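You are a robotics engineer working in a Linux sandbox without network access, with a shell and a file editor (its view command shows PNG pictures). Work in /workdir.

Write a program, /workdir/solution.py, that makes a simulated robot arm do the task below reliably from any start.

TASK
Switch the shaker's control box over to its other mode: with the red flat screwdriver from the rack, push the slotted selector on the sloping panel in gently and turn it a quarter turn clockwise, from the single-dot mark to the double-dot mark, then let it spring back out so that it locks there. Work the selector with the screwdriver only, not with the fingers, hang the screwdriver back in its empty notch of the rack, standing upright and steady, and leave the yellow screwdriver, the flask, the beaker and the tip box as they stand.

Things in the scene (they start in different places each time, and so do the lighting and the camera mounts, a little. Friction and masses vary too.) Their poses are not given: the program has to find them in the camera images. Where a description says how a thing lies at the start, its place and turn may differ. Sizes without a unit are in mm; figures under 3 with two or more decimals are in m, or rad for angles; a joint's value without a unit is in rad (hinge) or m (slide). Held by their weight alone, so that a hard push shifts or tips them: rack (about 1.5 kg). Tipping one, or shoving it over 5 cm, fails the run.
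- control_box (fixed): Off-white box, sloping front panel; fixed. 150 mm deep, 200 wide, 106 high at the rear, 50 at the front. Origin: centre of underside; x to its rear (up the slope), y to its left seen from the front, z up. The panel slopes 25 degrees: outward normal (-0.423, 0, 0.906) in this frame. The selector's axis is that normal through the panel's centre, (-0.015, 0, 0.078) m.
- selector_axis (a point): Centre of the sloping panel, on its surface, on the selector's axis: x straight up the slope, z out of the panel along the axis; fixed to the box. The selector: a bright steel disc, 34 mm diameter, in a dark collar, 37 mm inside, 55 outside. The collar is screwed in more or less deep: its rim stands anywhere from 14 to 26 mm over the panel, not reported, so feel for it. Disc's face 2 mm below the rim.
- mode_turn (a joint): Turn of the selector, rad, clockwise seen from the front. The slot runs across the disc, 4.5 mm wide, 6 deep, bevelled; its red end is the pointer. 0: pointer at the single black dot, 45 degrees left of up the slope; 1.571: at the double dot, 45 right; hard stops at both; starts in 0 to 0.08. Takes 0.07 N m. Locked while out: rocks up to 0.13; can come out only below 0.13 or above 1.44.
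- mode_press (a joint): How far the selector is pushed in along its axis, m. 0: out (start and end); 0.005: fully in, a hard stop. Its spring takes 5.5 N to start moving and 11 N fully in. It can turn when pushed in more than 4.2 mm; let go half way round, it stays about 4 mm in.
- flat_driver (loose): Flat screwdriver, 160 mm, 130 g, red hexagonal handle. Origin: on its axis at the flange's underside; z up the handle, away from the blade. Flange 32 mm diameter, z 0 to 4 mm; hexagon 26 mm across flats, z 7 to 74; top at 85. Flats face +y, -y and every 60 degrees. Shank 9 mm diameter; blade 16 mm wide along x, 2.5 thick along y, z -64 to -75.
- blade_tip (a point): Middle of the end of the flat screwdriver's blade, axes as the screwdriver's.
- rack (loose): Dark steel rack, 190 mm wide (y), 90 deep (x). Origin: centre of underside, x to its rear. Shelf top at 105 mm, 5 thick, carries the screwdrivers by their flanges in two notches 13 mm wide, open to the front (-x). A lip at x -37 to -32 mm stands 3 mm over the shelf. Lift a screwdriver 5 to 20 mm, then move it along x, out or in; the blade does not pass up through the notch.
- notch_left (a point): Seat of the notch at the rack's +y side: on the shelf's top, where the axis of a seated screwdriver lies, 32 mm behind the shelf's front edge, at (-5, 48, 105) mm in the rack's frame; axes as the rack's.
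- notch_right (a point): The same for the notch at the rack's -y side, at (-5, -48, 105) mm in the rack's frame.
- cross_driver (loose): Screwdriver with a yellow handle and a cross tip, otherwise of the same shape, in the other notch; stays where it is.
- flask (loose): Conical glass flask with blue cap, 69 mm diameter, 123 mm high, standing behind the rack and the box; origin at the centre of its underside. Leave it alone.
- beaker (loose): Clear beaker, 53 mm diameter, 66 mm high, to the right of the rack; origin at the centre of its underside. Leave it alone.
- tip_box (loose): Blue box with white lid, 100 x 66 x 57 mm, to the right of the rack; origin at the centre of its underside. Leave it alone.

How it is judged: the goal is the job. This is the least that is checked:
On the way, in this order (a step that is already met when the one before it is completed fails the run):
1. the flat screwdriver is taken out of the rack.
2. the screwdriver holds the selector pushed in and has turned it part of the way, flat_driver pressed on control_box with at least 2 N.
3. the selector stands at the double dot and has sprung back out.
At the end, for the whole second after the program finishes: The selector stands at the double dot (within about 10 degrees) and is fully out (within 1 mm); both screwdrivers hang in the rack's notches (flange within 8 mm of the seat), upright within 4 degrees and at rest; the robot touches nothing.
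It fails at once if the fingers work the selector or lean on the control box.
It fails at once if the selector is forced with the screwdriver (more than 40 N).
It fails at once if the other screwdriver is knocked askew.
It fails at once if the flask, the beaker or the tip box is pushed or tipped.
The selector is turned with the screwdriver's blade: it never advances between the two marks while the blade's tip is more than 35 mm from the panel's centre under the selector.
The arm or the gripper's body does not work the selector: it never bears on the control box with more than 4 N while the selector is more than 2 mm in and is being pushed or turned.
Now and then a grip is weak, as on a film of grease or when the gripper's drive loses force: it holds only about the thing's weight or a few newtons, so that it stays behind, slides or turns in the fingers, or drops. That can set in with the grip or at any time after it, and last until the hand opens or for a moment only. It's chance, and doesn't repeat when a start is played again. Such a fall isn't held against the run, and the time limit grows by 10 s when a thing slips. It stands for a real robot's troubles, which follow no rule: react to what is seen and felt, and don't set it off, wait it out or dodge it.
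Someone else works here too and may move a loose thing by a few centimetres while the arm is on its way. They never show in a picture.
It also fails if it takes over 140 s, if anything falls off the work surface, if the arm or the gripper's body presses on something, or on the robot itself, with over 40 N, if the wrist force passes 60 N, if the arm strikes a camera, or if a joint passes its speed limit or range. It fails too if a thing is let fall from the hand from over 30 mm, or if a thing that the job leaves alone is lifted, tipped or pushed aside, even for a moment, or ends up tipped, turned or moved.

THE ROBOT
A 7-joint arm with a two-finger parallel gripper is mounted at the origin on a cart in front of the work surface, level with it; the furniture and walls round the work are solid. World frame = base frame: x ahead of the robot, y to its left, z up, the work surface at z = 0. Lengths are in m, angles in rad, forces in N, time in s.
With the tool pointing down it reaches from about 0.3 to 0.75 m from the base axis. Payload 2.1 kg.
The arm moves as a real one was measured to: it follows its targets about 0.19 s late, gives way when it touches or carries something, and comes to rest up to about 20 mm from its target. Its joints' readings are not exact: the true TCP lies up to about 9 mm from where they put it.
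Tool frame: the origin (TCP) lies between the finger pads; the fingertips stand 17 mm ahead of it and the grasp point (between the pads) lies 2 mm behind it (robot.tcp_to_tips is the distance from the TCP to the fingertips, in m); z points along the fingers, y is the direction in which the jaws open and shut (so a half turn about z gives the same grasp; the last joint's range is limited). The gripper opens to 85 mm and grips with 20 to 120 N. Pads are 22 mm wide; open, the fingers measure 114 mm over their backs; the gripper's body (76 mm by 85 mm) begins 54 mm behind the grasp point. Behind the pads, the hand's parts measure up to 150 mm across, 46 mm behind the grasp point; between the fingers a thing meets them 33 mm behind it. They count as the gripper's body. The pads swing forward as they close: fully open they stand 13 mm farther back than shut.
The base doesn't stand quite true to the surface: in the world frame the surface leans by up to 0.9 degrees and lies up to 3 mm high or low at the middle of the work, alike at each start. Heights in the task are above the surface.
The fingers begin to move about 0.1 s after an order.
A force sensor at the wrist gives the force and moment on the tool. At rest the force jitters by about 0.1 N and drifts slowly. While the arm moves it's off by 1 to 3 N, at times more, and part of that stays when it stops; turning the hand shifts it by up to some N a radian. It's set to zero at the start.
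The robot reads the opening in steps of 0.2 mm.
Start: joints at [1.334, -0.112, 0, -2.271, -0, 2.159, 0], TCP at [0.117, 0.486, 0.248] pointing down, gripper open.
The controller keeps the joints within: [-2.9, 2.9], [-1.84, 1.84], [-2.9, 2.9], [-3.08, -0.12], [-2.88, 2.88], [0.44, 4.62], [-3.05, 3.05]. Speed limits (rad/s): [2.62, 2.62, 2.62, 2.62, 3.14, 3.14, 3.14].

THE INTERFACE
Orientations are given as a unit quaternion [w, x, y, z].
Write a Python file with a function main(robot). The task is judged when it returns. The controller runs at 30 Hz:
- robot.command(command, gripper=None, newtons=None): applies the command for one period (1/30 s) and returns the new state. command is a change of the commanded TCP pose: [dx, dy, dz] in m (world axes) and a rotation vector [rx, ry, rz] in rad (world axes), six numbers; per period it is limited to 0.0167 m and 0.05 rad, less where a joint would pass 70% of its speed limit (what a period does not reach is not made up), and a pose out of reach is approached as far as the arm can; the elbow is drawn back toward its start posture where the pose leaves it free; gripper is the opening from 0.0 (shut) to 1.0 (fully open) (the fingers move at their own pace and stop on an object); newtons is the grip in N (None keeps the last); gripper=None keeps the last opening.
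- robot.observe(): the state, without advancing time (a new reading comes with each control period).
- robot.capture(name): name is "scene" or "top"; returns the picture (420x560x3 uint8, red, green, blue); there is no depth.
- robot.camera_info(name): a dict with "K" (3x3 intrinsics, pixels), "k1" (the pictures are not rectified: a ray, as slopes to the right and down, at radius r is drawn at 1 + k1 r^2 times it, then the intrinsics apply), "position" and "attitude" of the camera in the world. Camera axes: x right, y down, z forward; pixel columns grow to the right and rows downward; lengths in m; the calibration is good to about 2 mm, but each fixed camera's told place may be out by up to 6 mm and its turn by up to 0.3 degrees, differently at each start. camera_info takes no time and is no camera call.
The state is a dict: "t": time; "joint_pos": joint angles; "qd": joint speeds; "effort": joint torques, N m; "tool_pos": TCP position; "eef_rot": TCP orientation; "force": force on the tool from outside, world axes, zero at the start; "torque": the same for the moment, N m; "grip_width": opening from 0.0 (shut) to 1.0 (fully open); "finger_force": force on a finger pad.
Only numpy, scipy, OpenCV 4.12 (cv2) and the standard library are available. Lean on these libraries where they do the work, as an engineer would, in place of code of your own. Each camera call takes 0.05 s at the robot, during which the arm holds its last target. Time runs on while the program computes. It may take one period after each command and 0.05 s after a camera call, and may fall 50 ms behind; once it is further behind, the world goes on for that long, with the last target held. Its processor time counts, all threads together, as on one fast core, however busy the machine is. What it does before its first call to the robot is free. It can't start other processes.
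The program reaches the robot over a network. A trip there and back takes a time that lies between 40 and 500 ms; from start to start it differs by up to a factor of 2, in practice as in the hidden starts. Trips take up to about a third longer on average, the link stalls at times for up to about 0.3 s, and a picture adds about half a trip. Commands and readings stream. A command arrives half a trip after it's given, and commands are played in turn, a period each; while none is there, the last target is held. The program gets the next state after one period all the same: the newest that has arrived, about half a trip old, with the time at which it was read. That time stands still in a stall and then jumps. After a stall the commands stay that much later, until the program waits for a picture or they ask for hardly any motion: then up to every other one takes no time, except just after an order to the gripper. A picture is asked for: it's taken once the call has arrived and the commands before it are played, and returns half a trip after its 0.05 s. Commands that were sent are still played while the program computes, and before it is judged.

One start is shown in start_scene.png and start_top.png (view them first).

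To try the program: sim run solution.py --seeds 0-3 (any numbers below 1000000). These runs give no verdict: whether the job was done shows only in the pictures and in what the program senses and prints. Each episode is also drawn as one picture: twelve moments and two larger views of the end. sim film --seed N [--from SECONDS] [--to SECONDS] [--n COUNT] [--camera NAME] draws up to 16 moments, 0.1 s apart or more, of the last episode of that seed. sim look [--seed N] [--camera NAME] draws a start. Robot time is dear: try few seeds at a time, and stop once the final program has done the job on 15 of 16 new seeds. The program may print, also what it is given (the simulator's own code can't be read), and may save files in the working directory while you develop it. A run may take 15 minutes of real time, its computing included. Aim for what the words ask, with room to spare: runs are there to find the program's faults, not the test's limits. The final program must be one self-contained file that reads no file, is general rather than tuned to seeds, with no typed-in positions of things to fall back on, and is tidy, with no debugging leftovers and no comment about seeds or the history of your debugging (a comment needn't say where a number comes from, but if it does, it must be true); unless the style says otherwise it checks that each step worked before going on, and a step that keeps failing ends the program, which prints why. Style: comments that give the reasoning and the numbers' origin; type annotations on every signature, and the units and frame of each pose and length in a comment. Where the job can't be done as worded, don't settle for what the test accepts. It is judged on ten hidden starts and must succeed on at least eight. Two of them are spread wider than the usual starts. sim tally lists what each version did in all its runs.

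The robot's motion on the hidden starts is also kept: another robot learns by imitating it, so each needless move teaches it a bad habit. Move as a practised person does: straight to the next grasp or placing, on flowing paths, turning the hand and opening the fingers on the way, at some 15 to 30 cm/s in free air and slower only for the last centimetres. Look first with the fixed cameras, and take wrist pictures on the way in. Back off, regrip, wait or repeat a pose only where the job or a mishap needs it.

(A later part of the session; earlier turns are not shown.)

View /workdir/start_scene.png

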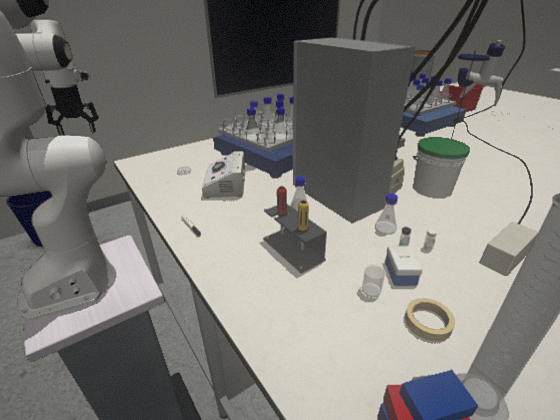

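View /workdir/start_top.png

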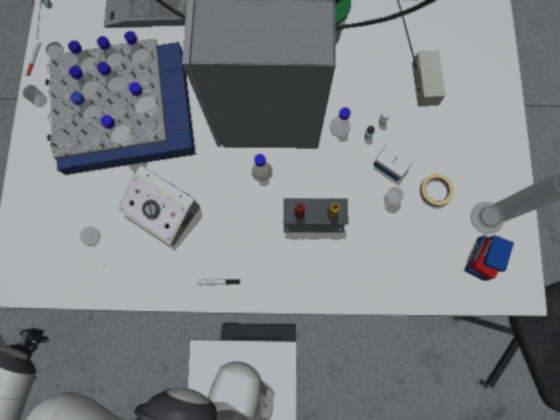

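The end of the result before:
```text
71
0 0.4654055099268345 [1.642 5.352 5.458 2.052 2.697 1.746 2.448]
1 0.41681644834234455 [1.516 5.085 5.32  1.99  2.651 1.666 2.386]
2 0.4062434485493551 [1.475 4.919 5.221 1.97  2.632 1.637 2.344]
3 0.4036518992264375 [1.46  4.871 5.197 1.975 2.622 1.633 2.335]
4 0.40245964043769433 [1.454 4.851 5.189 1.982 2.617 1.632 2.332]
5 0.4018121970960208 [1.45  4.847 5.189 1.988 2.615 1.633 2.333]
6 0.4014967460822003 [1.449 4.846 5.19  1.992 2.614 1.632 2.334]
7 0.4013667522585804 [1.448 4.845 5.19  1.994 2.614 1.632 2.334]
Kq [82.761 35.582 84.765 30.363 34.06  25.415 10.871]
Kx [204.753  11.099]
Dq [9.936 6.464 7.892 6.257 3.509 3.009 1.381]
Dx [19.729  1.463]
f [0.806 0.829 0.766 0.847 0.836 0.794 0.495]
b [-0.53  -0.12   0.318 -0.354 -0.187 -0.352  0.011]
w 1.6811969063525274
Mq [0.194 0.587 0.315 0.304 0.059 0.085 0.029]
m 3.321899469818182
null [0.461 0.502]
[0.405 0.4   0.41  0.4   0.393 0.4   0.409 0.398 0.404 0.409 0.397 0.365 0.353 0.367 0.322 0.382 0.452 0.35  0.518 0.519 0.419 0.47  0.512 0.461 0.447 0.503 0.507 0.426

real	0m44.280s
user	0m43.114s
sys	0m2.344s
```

```bash
cd /workdir; python3 - <<'E'
import sys; sys.path.insert(0,'dev'); from ed import *
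edit('src/c_arm.py','[63, 36, 67, 29.4, 33.3, 24.7, 13.4]','[80, 35.6, 82, 30.2, 34, 25.3, 12]','[220, 220, 220, 9.4, 9.4, 9.4]','[205, 205, 205, 10.5, 10.5, 10.5]',
'[8.2, 6.5, 5.6, 6.4, 2.9, 2.7, 1.6]','[9.7, 6.5, 7.5, 6.3, 3.4, 3.0, 1.4]','[19, 19, 19, 1.1, 1.1, 1.1]','[19.5, 19.5, 19.5, 1.4, 1.4, 1.4]',
'[0.22, 0.58, 0.30, 0.24, 0.11, 0.07, 0.01]','[0.20, 0.59, 0.31, 0.30, 0.07, 0.08, 0.03]','[0.80, 0.85, 0.79, 0.86, 0.82, 0.76, 0.52]','[0.80, 0.83, 0.77, 0.85, 0.83, 0.79, 0.50]',
'[-0.31, -0.20, 0.10, -0.31, -0.17, -0.33, 0.02]','[-0.5, -0.12, 0.3, -0.35, -0.19, -0.35, 0.01]','TOOL_LOAD = 1.6','TOOL_LOAD = 1.7')
E
cat > dev/fake.py <<'E'
from lib import *
from scipy.spatial.transform import Rotation as Rot
from collections import deque
class Fake:
    def __init__(s,lag=6,fs=1.):
        s.q=S.START_JOINTS.copy(); s.v=np.zeros(7); s.qc=s.q.copy(); s.T=S.link_poses(s.q)[-1]; s.fr=np.zeros(7); s.t=0; s.cq=deque([np.zeros(6)]*lag); s.sq=deque([s.st()]*lag); s.fs=fs; s.log=[]
    def st(s):
        T=S.link_poses(s.q)[-1]; return dict(t=s.t,joint_pos=s.q.copy(),tool_pos=T[:3,3],eef_rot=Rot.from_matrix(T[:3,:3]).as_quat(scalar_first=True),force=np.zeros(3),torque=np.zeros(3),grip_width=1,finger_force=0,qd=s.v.copy())
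    def observe(s): return s.sq[0]
    def command(s,c,g=None,n=None):
        s.cq.append(c); s.T=S.displaced(s.T,s.cq.popleft()); s.qc=s.qc+S.reach_toward(s.qc,s.T)[0]; h=1/120
        for _ in range(4):
            T,J=S.tool_and_jacobian(s.q); W=J[:3]+np.cross(J[3:],-.25*T[:3,2],axis=0); K=S.JOINT_SPRING+J.T@S.TOOL_SPRING@J; D=S.JOINT_DAMPER+J.T@S.TOOL_DAMPER@J; M=S.JOINT_INERTIA+3.3*W.T@W
            Ai=np.linalg.inv(M+h*D+h*h*K); v=Ai@(M@s.v+h*(K@(s.qc-s.q)-S.JOINT_LOAD-J[2]*1.7+s.fr)); f=S.JOINT_FRICTION*s.fs
            for it in range(6):
                for j in range(7):
                    new=np.clip(s.fr[j]-v[j]/(h*Ai[j,j]),-f[j],f[j]); v=v+Ai[:,j]*h*(new-s.fr[j]); s.fr[j]=new
            s.v=v; s.q=s.q+h*v
        s.t+=1/30; s.sq.append(s.st()); s.log.append(S.link_poses(s.q)[-1]); return s.sq.popleft()
if __name__=='__main__':
  for fs in (1,.85,1.15):
    r=Fake(fs=fs); a=S.Arm(r); T=S.pose((.5,-.12,.23),(0,0,-.5))@S.pose(rotvec=(np.pi,0,0))
    for d,sp in (((0,0,0),.21),((0,0,-.07),.065),((0,0,-.058),.03),((-.062,0,-.058),.055),((-.062,0,.045),.15),((-.062,0,-.058),.12),((0,0,-.058),.03),((0,0,-.07),.02),((0,0,0),.09)):
        G=S.pose(d)@T; a.glide([(G,sp)],np.eye(4)); a.wait(.2+.2); print(S.gap(r.log[-1],G)[:3]*1e3,end=' '); a.wait(.3)
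    print()
E
python3 dev/fake.py
```

```text
[ 0.07 -0.27 -0.23] [0.23 0.25 0.39] [ 0.56  0.45 -2.23] [ 0.37 -0.05 -0.29] [ 0.44  0.01 -0.77] [-0.78  0.08  0.85] [-0.65 -0.64 -0.46] [-0.05 -0.78  0.87] [ 0.28 -0.72 -0.97] 
[ 0.16 -0.14 -0.54] [-0.03  0.09 -0.19] [ 0.3   0.23 -0.37] [ 0.01 -0.13 -0.22] [-0.15  0.12 -0.03] [-1.15  0.26  0.33] [-0.18 -0.26 -0.12] [-0.28 -0.25 -0.16] [-0.14 -0.18  0.14] 
[-1.26  0.2   0.38] [0.86 0.45 0.97] [ 1.45  1.01 -3.43] [ 1.72  0.21 -0.47] [ 1.18  0.16 -1.67] [-0.44 -0.31  2.35] [-0.42 -0.85 -0.98] [-0.65 -0.76  1.01] [ 1.9  -1.21 -2.02]
```

```bash
cd /workdir; python3 - <<'E'
import sys; sys.path.insert(0,'dev'); from ed import *
edit('src/b_vision.py','''        # Each channel is high on the things it is named for. Colour differences are
        # zero on anything grey, so shadows do not show in them.
''','''        window = np.ones((7, 7), np.uint8)  # wider than the shank
        thin = np.maximum(cv2.morphologyEx(light, cv2.MORPH_BLACKHAT, window),
                          cv2.morphologyEx(light, cv2.MORPH_TOPHAT, window))
        # Each channel is high on the things it is named for. Colour differences are
        # zero on anything grey, so shadows do not show in them.
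''','''{"light": light, "dark": -light, "yellow": green - blue,
                         "red": red - green - np.abs(green - blue),
                         "green": green - (red + blue) / 2, "orange": red - blue,
                         "blue": blue - (red + green) / 2}''','''{"light": light, "dark": -light, "thin": thin,
                         "red": red - green - np.abs(green - blue), "yellow": green - blue, "orange": red - blue,
                         "green": green - (red + blue) / 2, "blue": blue - (red + green) / 2}''',
'"""The steel is darker than the bench and the box; before the rack it finds no such edges."""','"""The steel is darker than the bench and lighter than the rack, but always a thin line."""',
'[shank], "dark")], self.screens(picture, "red"), reach)','[shank], "thin")], self.screens(picture, "red"), reach)',
'''    def follow_held(self, side_view: Picture) -> bool:
        """Update the screwdriver's pose in the hand; returns whether it has slipped there.

        Between flat pads it can only slide in the tool's x and z and swing about its y.
''','''    def follow_held(self, side_view: Picture, suspect: bool) -> bool:
        """Update the screwdriver's pose in the hand; returns whether it has slipped there.

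        Between flat pads it can only slide in the tool's x and z and swing about its y. If the
        grip is suspect, the pose known before is given up even when no slip shows.
''','''        if absorb(self.belief, sightings(1))[0] < 0.3:
''','''        handle_fit, shank_fit = absorb(self.belief, sightings(1))
        if handle_fit < 0.3:
''','''        slipped = np.abs(new - old).max() > 1.2  # pixels, about 4 mm
        if not slipped:
''','''        at_flange, at_blade = np.linalg.norm(new - old, axis=1)  # pixels, each about 3 mm
        slipped = at_flange > 1.2 or (at_blade > 1.8 and shank_fit > 0.6)
        if not slipped and not suspect:
''','''            absorb(self.belief, sightings(1))
        return bool(slipped)''','''            absorb(self.belief, sightings(1), 2)
        return bool(slipped)''')
between('src/b_vision.py','    def follow_rack(','    def follow_hand(','''    def search_rack(self, pictures: Sequence[Picture]) -> Array:
        """The rack's x, y (m) and yaw (rad), up to 70 mm and 0.3 rad from the last, that best meets the edges."""
        shifts, turns = np.arange(-14, 15) * 0.005, np.arange(-4, 5) * 0.07
        changes = np.stack(np.meshgrid(shifts, shifts, turns), -1).reshape(-1, 3)
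        trials = np.tile(self.state, (len(changes), 1))
        trials[:, RACK] += changes
        moves = rack_pose(trials) @ inverse(rack_pose(self.state))
        score = -20 * np.linalg.norm(changes * (1, 1, 0.1), axis=1)  # among equals, the least move
        for picture in pictures:
            for shape in (RACK_SHAPE, Shape(self.yellow_pose, [HANDLE], "yellow")):
                outline = trace(picture, self.state, shape, [])
                points, across = carry(shape.place(self.state), outline.points[::5]), 1.3 * outline.normals[::5]
                pixels = picture.project(self.state, carry(moves, points))[0]
                steps = picture.sample(shape.channel, pixels - across) - picture.sample(shape.channel, pixels + across)
                free = np.ones(picture.channels["light"].shape, np.float32)  # 0 where the robot is
                for screen in self.screens(picture, "rack", "yellow", "red"):
                    corners = picture.project(self.state, screen)[0].astype(np.int32)
                    cv2.fillConvexPoly(free, cv2.convexHull(corners), 0)
                shown = cv2.remap(free, pixels.astype(np.float32), None, cv2.INTER_NEAREST)
                weight = 1 if shape is RACK_SHAPE else 2  # a yellow edge is seldom anything else
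                score += weight * np.sum(shown * (np.tanh(steps / EDGE_CONTRAST) - 0.4), 1)
        return trials[np.argmax(score), RACK]

    def follow_rack(self, pictures: Sequence[Picture]) -> bool:
        """Update the rack from new pictures, the side view last; returns whether it has been moved."""
        def sightings(reach: int) -> list[Sighting]:
            return [make(picture, reach) for picture in pictures for make in (self.yellow_sighting, self.rack_sighting)]

        before = self.belief.copy()
        self.belief.loosen(RACK, (0.005, 0.005, 0.05))
        if absorb(self.belief, sightings(1), 2)[-1] < 0.8:
            self.belief = before.copy()
            self.belief.mean[RACK] = self.search_rack(pictures)
            self.belief.loosen(RACK, (0.01, 0.01, 0.1))
            if absorb(self.belief, sightings(1))[-1] < 0.4:
                self.belief = before
                raise Mishap("the rack is not recognised")
        change = self.state[RACK] - before.mean[RACK]
        moved = np.linalg.norm(change[:2]) > 0.002 or abs(change[2]) > 0.025
        if not moved:  # what was seen and felt of it before still holds
            self.belief = before
            absorb(self.belief, sightings(0), 1)
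        return bool(moved)

''')
edit('src/c_arm.py','''        self.arm.step(goal, np.r_[push, np.cross(goal[:3, :3] @ self.point[:3, 3], push)])''',
'''        wrench = np.r_[push, np.cross(goal[:3, :3] @ self.point[:3, 3], push)]
        self.arm.step(goal, wrench if self.newtons > 0 else None)''',
'''        self.stale = 0  # periods without a new reading
''','''        self.stale = 0  # periods without a new reading
        self.least_grip = np.inf  # N: the least force on the pads since this was last reset
''','''        self.state = state
        if not''','''        self.state = state
        self.least_grip = min(self.least_grip, state["finger_force"])
        if not''','''    return joints if reached and room > 0.15 else None''','''    clear = 0.25 < np.linalg.norm(wrist[:2]) < 0.68  # m: off the arm's own base, and not at full stretch
    return joints if reached and clear and room > 0.15 else None''')
J='src/d_job.py'
edit(J,'ASIDE = 0.004  # m: the blade is set down beside the slot, so that the side on which it lies is known\n','',
'SLOT_PLAY = 0.126  # rad that the 16 x 2.5 mm blade turns in the 4.5 mm slot before it drives','''SLOT_PLAY = 0.126  # rad that the 16 x 2.5 mm blade turns in the 4.5 mm slot before it drives
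WIND_UP = 0.05  # rad that pads and handle give while driving (measured)
WRIST_READY = -0.45  # rad of the last joint: from here 90 degrees either way and the quarter turn stay in range''',
'''    def hand_is_empty(''','''    def check_held(self, side_view: Picture) -> bool:
        """Measure the screwdriver in the hand; returns whether it has slipped."""
        if self.hand_is_empty():
            raise Mishap("the screwdriver has fallen from the hand")
        suspect, self.arm.least_grip = self.arm.least_grip < 0.5 * GRIP, np.inf
        return self.scene.follow_held(side_view, suspect)

    def hand_is_empty(''','''        arm.wait(0.1)

    def open_hand''','''        arm.wait(0.1)
        arm.least_grip = np.inf

    def open_hand''',
'''        if np.linalg.norm(gap(hover, arm.goal)[:3]) > 0.02:
''','''        if arm.goal[2, 2] > -0.9:  # the hand leans, after it has picked the screwdriver up
            arm.swing(solve_joints(START_JOINTS * (0, 1, 1, 1, 1, 1, 1), hover), APPROACH_OPENING)
        elif np.linalg.norm(gap(hover, arm.goal)[:3]) > 0.02:
''',
'''        moved = scene.follow_rack(pictures)  # someone may have moved it meanwhile
''','''        moved = scene.follow_rack(pictures)  # someone may have moved it meanwhile
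        if not scene.hangs_in_notch(pictures[-1]):
            raise Mishap("the screwdriver is not seen in its notch")
        if np.linalg.norm(scene.state[DRIVER][3:5]) < 0.06:  # a smaller lean is the picture's noise
            scene.belief.constrain(lean_of_driver, 0.002)
''','''class Job:
''','''def lean_of_driver(state: Array) -> Array:
    return state[..., DRIVER][..., 3:5]


class Job:
''',
'slipped = scene.follow_held(self.look()[-1])','slipped = self.check_held(self.look()[-1])',
'''            if self.hand_is_empty():
                raise Mishap("the screwdriver fell on the way to the rack")
            slipped = scene.follow_held(side_view)
''','''            slipped = self.check_held(side_view)
''','scene.follow_held(pictures[-1])\n','self.check_held(pictures[-1])\n')
between(J,'    def blade_frame(','    def let_spring_out(','''    def blade_tool(self, turn: float) -> Array:
        """World pose of the tool with the blade's tip on the disc's centre, turned (rad) from the single dot."""
        return face_pose(self.scene.state) @ spin(-turn) @ inverse(self.in_hand() @ BLADE_TIP)

    def blade_frame(self) -> Array:
        """The disc's face as the joints read it, x along the slot as it stands now."""
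        return self.as_read(self.blade_tool(self.selector)) @ self.in_hand() @ BLADE_TIP

    def choose_blade(self) -> None:
        """Take the likeliest direction of the blade in the hand; among equals, the one that suits the wrist."""
        last = solve_joints(self.arm.posture, self.blade_tool(0))[6]
        sixths = np.arange(6)
        wrist = np.abs(wrap(last + sixths * np.pi / 3 - WRIST_READY))
        best = int(np.argmin(self.blade_misfits[sixths % 3] + 0.01 * wrist))
        self.scene.held = self.scene.held @ spin(best * np.pi / 3)
        self.blade_misfits = np.roll(self.blade_misfits - self.blade_misfits.min(), -best)

    def line_up(self) -> None:
        """Bring the blade over the selector and find out which way it lies in the hand."""
        scene = self.scene
        self.choose_blade()
        for looks in range(3):
            above = self.blade_frame() @ pose((0, 0, 0.045))
            # Seen from 11 degrees off a flat, the three possible blades are 16, 12 and 8 mm wide.
            view = wrap(heading(carry(inverse(above), scene.backdrop["scene"].told[:3, 3])) - np.pi / 2, np.pi / 3)
            turn = view - np.copysign(np.radians(11), view) * (-1) ** looks
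            self.fly(above @ spin(turn) @ inverse(self.in_hand() @ BLADE_TIP), TRAVEL)
            side_view = self.look("top")[-1] if looks == 0 else self.look()[-1]
            if self.check_held(side_view) or self.grip_is_weak():
                raise Mishap("the screwdriver slipped on the way to the box")
            self.blade_misfits += scene.blade_misfits(side_view)
            print('blade', self.blade_misfits, scene.state[DRIVER] * 1e3, self.arm.state['t'], self.arm.joints[6])  #DBG
            self.choose_blade()
            if self.blade_misfits[1:].min() > 6:
                break

    def find_slot(self, touch: Touch) -> float:
        """Lower the blade into the slot, feeling for it if need be; returns the face's height (m) when out."""
        sunk = 0.004 if 0.13 < self.selector < 1.44 else 0.0  # left half way, it stays in (task)

        def in_slot() -> bool:
            return touch.where()[2] < -sunk - 0.0035 and touch.force()[2] < 5.5

        def landed() -> bool:
            return in_slot() or touch.force()[2] > 2.5 or self.hand_is_empty()

        if not (touch.ramp(0.9, landed, z=-sunk - SLOT_DEPTH) or touch.ramp(1.5, landed, z=-sunk - 0.009)):
            raise Mishap("the blade does not reach the disc")
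        print('landed', touch.where() * 1e3, touch.force(), self.arm.state['t'])  #DBG
        level = touch.where()[2] + sunk
        if in_slot() or touch.ramp(0.4, in_slot, z=level - sunk - 0.001, newtons=4):
            return 0.0
        if not touch.slide_into_gap(np.copysign(0.006, touch.force()[1]) * np.array([1, -1])):
            self.blade_misfits[0] += 12  # as telling as a fair picture
            raise Mishap("the blade does not find the slot")
        print('drop', touch.where() * 1e3, touch.place * 1e3, touch.force(), self.arm.state['t'])  #DBG
        return level

    def press_and_turn(self, touch: Touch, level: float) -> None:
        """Push the selector in and turn it up to its stop. touch.turn counts from where the slot stood."""
        arm = self.arm
        bottom = level - SLOT_DEPTH - STROKE
        torques: list[float] = []

        def pressed() -> bool:
            return touch.where()[2] < bottom + 0.003 and touch.force()[2] > 11.5

        def resisted() -> bool:
            force = touch.force()[2]
            if arm.stale < 3 and not PRESS - 1.5 < force < PRESS + 2.5:  # a slow correction of the push
                touch.newtons = float(np.clip(touch.newtons + PERIOD * 0.8 * (PRESS - force), 8, 20))
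            torques.append(touch.torque())
            return torques[-1] > 0.2 or self.hand_is_empty()  # it takes 0.07 N m (task)

        touch.place[1] = touch.where()[1]
        touch.ramp(0.7, z=bottom, newtons=PRESS)
        if not (touch.ramp(0.8, pressed) or touch.ramp(1.5, pressed, turn=0.08, newtons=PRESS + 5)):
            raise Mishap("the selector does not go in with the blade in its slot")
        print('pressed', touch.where() * 1e3, touch.force(), arm.state['t'])  #DBG
        start, end = self.selector, np.pi / 2 + SLOT_PLAY + WIND_UP - self.selector
        stopped = touch.ramp(0.7 + end / 0.95, resisted, z=touch.where()[2], turn=end) or touch.ramp(0.1, resisted)
        if stopped:
            touch.turn = touch.turned()
        print('turned', stopped, touch.turned() + start, np.percentile(torques, 70), touch.where() * 1e3, touch.force(), arm.state['t'])  #DBG
        if not stopped and start < 0.5 and np.percentile(torques, 70) < 0.025:
            # It has turned on the disc's face, which therefore lies lower than it seemed.
            self.scene.belief.mean[RIM] += touch.where()[2] + STROKE
            raise Mishap("the blade turned without the selector")
        self.selector = float(np.clip(start + touch.turn - SLOT_PLAY - WIND_UP, start, np.pi / 2))

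''')
edit(J,'frame = self.blade_frame() @ spin(-self.selector)','frame = self.blade_frame()','pose((0, -ASIDE, 0.006))','pose((0, 0, 0.006))',
'''        """The screwdriver's turn in the notch (rad) that gives the hand the heading it took it with."""
        return wrap(self.grasp_heading - heading(self.tool_over_seat((0, 0, 0), 0)[:3, 0]))
''','''        """The screwdriver's turn (rad) in the notch; it is free, and so chosen for the hand's sake."""
        if self.in_hand()[2, 2] < -0.94:  # held straight: as it was taken, so that the errors repeat
            return wrap(self.grasp_heading - heading(self.tool_over_seat((0, 0, 0), 0)[:3, 0]))
        best = (np.inf, 0.0)
        for turn in np.arange(-np.pi, np.pi, np.pi / 8):
            tools = [self.tool_over_seat(offset, turn) for offset in ((0, 0, 0), (-OUT, 0, LIFT), (-OUT, 0, 0.19))]
            if min(self.room(tool, APPROACH_OPENING) for tool in tools[:2]) > 0.006:
                postures = [posture_for(tool) for tool in tools]
                if all(joints is not None for joints in postures):
                    best = min(best, (np.abs(postures[0] - START_JOINTS)[1:] @ (1, 1, 1, 1, 1, 0.5), turn))
        if best[0] == np.inf:
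            raise Failure("the screwdriver is held so askew that the hand cannot bring it to its notch")
        return best[1]
''','''    def hand_is_empty(''','''    def room(self, tool: Array, opening: float) -> float:
        """Least distance (m) from the hand and wrist, at a world pose and opening (m), to the things around."""
        solids = [*gripper_solids(opening), *WRIST_SOLIDS]
        points = np.vstack([*solids, *((solid + solid[::-1]) / 2 for solid in solids)])
        return self.scene.clearance(carry(tool, points))

    def hand_is_empty(''','''    def take_stock(''','''    def fallen_grasp(self) -> tuple[Array, Array]:
        """World pose of the tool on the fallen screwdriver, and the joints (rad) for that pose raised to SWING_HEIGHT.

        The hand leans toward the handle's top, so that it need not lie level to hold it upright.
        """
        driver = self.scene.driver_pose(self.scene.state, self.arm.joints)
        axis = driver[:3, 2]
        across = np.cross((0, 0, 1), axis) / np.linalg.norm(axis[:2])
        up = np.cross(axis, across)
        options = []
        for lean in np.radians([45, 35, 25]):
            ahead = -np.cos(lean) * up - np.sin(lean) * axis
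            for along in (0.040, 0.056, 0.026):
                for jaws in (across, -across):
                    tool = pose(carry(driver, (0, 0, along)) + 0.009 * up)  # the pads' corners just clear the bench
                    tool[:3, :3] = np.c_[np.cross(jaws, ahead), jaws, ahead]
                    high = posture_for(pose((0, 0, SWING_HEIGHT - tool[2, 3])) @ tool)
                    if high is not None and posture_for(tool) is not None:
                        room = min(self.room(pose((0, 0, z)) @ tool, PICK_OPENING) for z in (0, 0.03, 0.06, 0.1))
                        merit = 200 * min(room, 0.008) + lean - 5 * abs(along - 0.040) - 0.02 * abs(high[6])
                        options += [(merit, tool, high)] * (room > 0)
        if not options:
            raise Failure("the screwdriver has fallen where the hand cannot get at it")
        return options[int(np.argmax([option[0] for option in options]))][1:]

    def pick_up(self) -> None:
        """Take the fallen screwdriver from the bench and bring it upright in front of its notch."""
        arm, scene = self.arm, self.scene
        tool, high = self.fallen_grasp()
        arm.swing(high, PICK_OPENING)
        goal, free = self.as_read(tool), arm.force(6)

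        def bumped() -> bool:
            return np.linalg.norm(arm.force() - free) > 6

        if not arm.glide([(pose((0, 0, 0.025)) @ goal, 0.15), (goal, 0.025)], np.eye(4), halt=bumped):
            if arm.tool[2, 3] > goal[2, 3] + 0.008:
                raise Mishap("the hand met something on the way down to the fallen screwdriver")
            arm.glide([(pose((0, 0, 0.002)) @ arm.tool, 0.03)], np.eye(4))
        self.close_hand()
        print('picked', arm.opening, arm.state['finger_force'], arm.force() - free, gap(arm.tool, goal) * 1e3, arm.state['t'])  #DBG
        if self.grip_is_weak() or not 0.022 < arm.opening < 0.033:
            raise Mishap("the fingers missed the fallen screwdriver")
        held = inverse(hand_pose(scene.state, arm.joints)) @ scene.driver_pose(scene.state, arm.joints)
        scene.held = pose((0, -carry(held, (0, 0, 0.04))[1], 0)) @ held  # centred between the pads
        scene.lying = None
        scene.belief.reset(DRIVER, 0, (0.003, 0.0005, 0.003, 0.01, 0.05, 0.01))
        arm.payload, self.rehang = WEIGHT, True

    def stand_up(self) -> None:
        """Raise a screwdriver that is held aslant and swing it upright, high over the front of its notch."""
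        arm = self.arm
        self.carry_along([(pose((0, 0, SWING_HEIGHT - arm.goal[2, 3])) @ arm.goal, 0.15)])
        if not arm.swing(posture_for(self.tool_over_seat((-OUT, 0, 0.19), self.hanging_turn())), halt=self.hand_is_empty):
            raise Mishap("the screwdriver has fallen from the hand")

    def take_stock(''','''        arm, scene = self.arm, self.scene
        turn = self.hanging_turn()
''','''        arm, scene = self.arm, self.scene
        if scene.driver_pose(scene.state, arm.joints)[2, 2] < 0.7:
            self.stand_up()
        turn = self.hanging_turn()
''','MISHAPS = 7','''PICK_OPENING = 0.050  # m, round a fallen handle: narrow, for it may lie close to something
SWING_HEIGHT = 0.33  # m, world, of the TCP where the screwdriver can point any way and touch nothing
MISHAPS = 7''','elif scene.lying is not None and scene.held is None:','elif scene.lying is not None:',
'''        if arm.goal[2, 3] < SEAT[2] + GRASP[2, 3] + HOVER - 0.012:
            self.withdraw()
''','''        if arm.goal[2, 3] < SEAT[2] + GRASP[2, 3] + HOVER - 0.012:
            self.withdraw()
''')
edit('src/a_head.py','''    wrist = [lathe((0.05, -0.34), (0.05, -0.158)), lathe((0.045, -0.205), (0.045, -0.17), at=(0.04, -0.04))]
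''','','for solid in wrist])','for solid in WRIST_SOLIDS])','''def arm_solids(''','''# Generous hulls of the white wrist and of the grip that juts from it (m, tool frame).
WRIST_SOLIDS = [lathe((0.05, -0.34), (0.05, -0.158)), lathe((0.045, -0.205), (0.045, -0.17), at=(0.04, 0.04))]


def arm_solids(''','''lathe((1, 0), sides=32) * (0.0352, 0.0334, 0))


''','''lathe((1, 0), sides=32) * (0.0352, 0.0334, 0))
''')
E
cat > dev/v5.py <<'E'
from lib import *
from pv import pics
ims=[]
for f in sys.argv[1:]:
    P=pics(f); 
    for i,p in enumerate(P):
        if i<2 or p.name!='scene': continue
        s=p.scene; s.backdrop={'top':P[0],'scene':P[1]}; ps=[P[i-1],p] if P[i-1].name=='top' else [p]; s.follow_hand(ps); b=s.belief.copy()
        o=''
        if s.held is not None:
            try: o+='held %s %s'%(s.follow_held(p,False),s.state[S.DRIVER]*1e3)
            except S.Mishap as e: o+=str(e)
        for d in ((0,0,0),(.03,-.02,.1),(-.01,.04,-.2)):
            s.belief=b.copy(); s.belief.mean[S.RACK]+=d; t=time.process_time()
            try: m=s.follow_rack(ps); o+=' | %s %s %.2fs'%(m,(s.state[S.RACK]-b.mean[S.RACK])*1e3,time.process_time()-t)
            except S.Mishap as e: o+=' | '+str(e)
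        print(f,i,o)
        if i in (3,5,11,13):
          for q in ps:
            sg=S.Sighting(q,[S.Shape(lambda x:np.eye(4),[so],'dark') for so in S.arm_solids(q.joints)],[],0); ims.append(overlay(q,s.state,[sg],S.carry(S.hand_pose(s.state,p.joints),(0,0,-.2)),80,3))
cv2.imwrite('pics/m.png',mont(ims[:8],4))
E
export OMP_NUM_THREADS=1; python3 dev/v5.py t4_3 t4_4
```

View /workdir/pics/m.png

```text
t4_3 3  | False [ 0.43  0.51 -0.43] 0.10s | True [ 1.44  1.3  -2.14] 0.81s | True [ 1.4   1.25 -1.97] 0.53s
t4_3 4 held False [ 1.32  0.01 -1.41 -0.01 -2.73  0.06] | False [ 0.18  0.15 -0.38] 0.09s | True [ 0.89  0.51 -1.66] 0.74s | True [ 0.89  0.52 -1.66] 0.31s
t4_3 5 held False [ 1.13 -0.04 -1.42  0.3  15.02  0.11] | False [ 0.16  0.14 -0.53] 0.09s | True [ 0.82  0.39 -2.65] 0.34s | True [ 0.82  0.41 -2.74] 0.31s
t4_3 6  | False [ 0.09  0.05 -0.25] 0.06s | True [ 0.59  0.23 -1.68] 0.21s | True [ 0.58  0.22 -1.73] 0.20s
t4_3 8  | False [ 0.08  0.07 -0.04] 0.10s | True [ 0.65  0.49 -0.14] 0.40s | True [ 0.65  0.49 -0.36] 0.49s
t4_3 9 held False [ 0.94 -0.01 -1.65  0.13 -4.02 -0.  ] | False [ 0.05  0.02 -0.12] 0.05s | True [ 0.48  0.03 -1.28] 0.21s | True [ 0.53  0.11 -1.15] 0.19s
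t4_3 11 held False [ 1.22 -0.05 -1.74  0.44 -5.74 -0.02] | False [-0.19 -0.12  0.02] 0.09s | True [-0.47 -0.31  0.69] 0.37s | True [-0.47 -0.31  0.76] 0.37s
t4_3 13 held False [ 1.34 -0.06 -1.55  0.52 -7.33  0.12] | False [-0.1   0.01  0.18] 0.11s | True [-0.35 -0.05  1.88] 0.43s | True [-0.35 -0.04  1.87] 0.41s
t4_3 14 held False [   4.94    0.02   -1.34    0.24 -136.73    0.07] | the rack is not recognised | the rack is not recognised | the rack is not recognised
t4_3 15  | True [ 20.82   1.97 487.2 ] 0.24s | True [ 21.87   2.84 504.53] 0.22s | the rack is not recognised
t4_3 17  | True [ 21.65   5.37 469.58] 0.42s | True [ 21.77   5.47 471.76] 0.47s | the rack is not recognised
t4_3 19  | True [ 17.41   4.46 398.73] 0.38s | True [ 17.42   4.45 399.18] 0.40s | True [ 14.68   3.15 336.92] 0.42s
t4_4 3  | False [-0.12 -0.03 -0.01] 0.11s | True [-0.11  0.02  0.22] 0.40s | True [-0.11  0.03  0.25] 0.39s
t4_4 4 held False [-0.75  0.01 -1.37 -0.04  0.48 -0.01] | False [-0.04 -0.07  0.21] 0.05s | True [ 0.03 -0.22  1.04] 0.22s | True [-0.01 -0.28  0.89] 0.28s
t4_4 6 held False [-0.15  0.03 -1.35 -0.06 -7.22  0.  ] | False [-0.05 -0.09  0.05] 0.10s | True [-0.08 -0.17  0.44] 0.38s | True [-0.07 -0.16  0.41] 0.38s
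t4_4 8 held False [-0.16  0.03 -1.51 -0.02 -5.62 -0.03] | False [-0.03 -0.04 -0.04] 0.11s | True [0.04 0.   0.17] 0.42s | True [0.04 0.02 0.22] 0.45s
t4_4 9  | False [-0.02 -0.06  0.05] 0.07s | True [ 0.03 -0.17  0.48] 0.22s | True [ 0.03 -0.17  0.51] 0.20s
```

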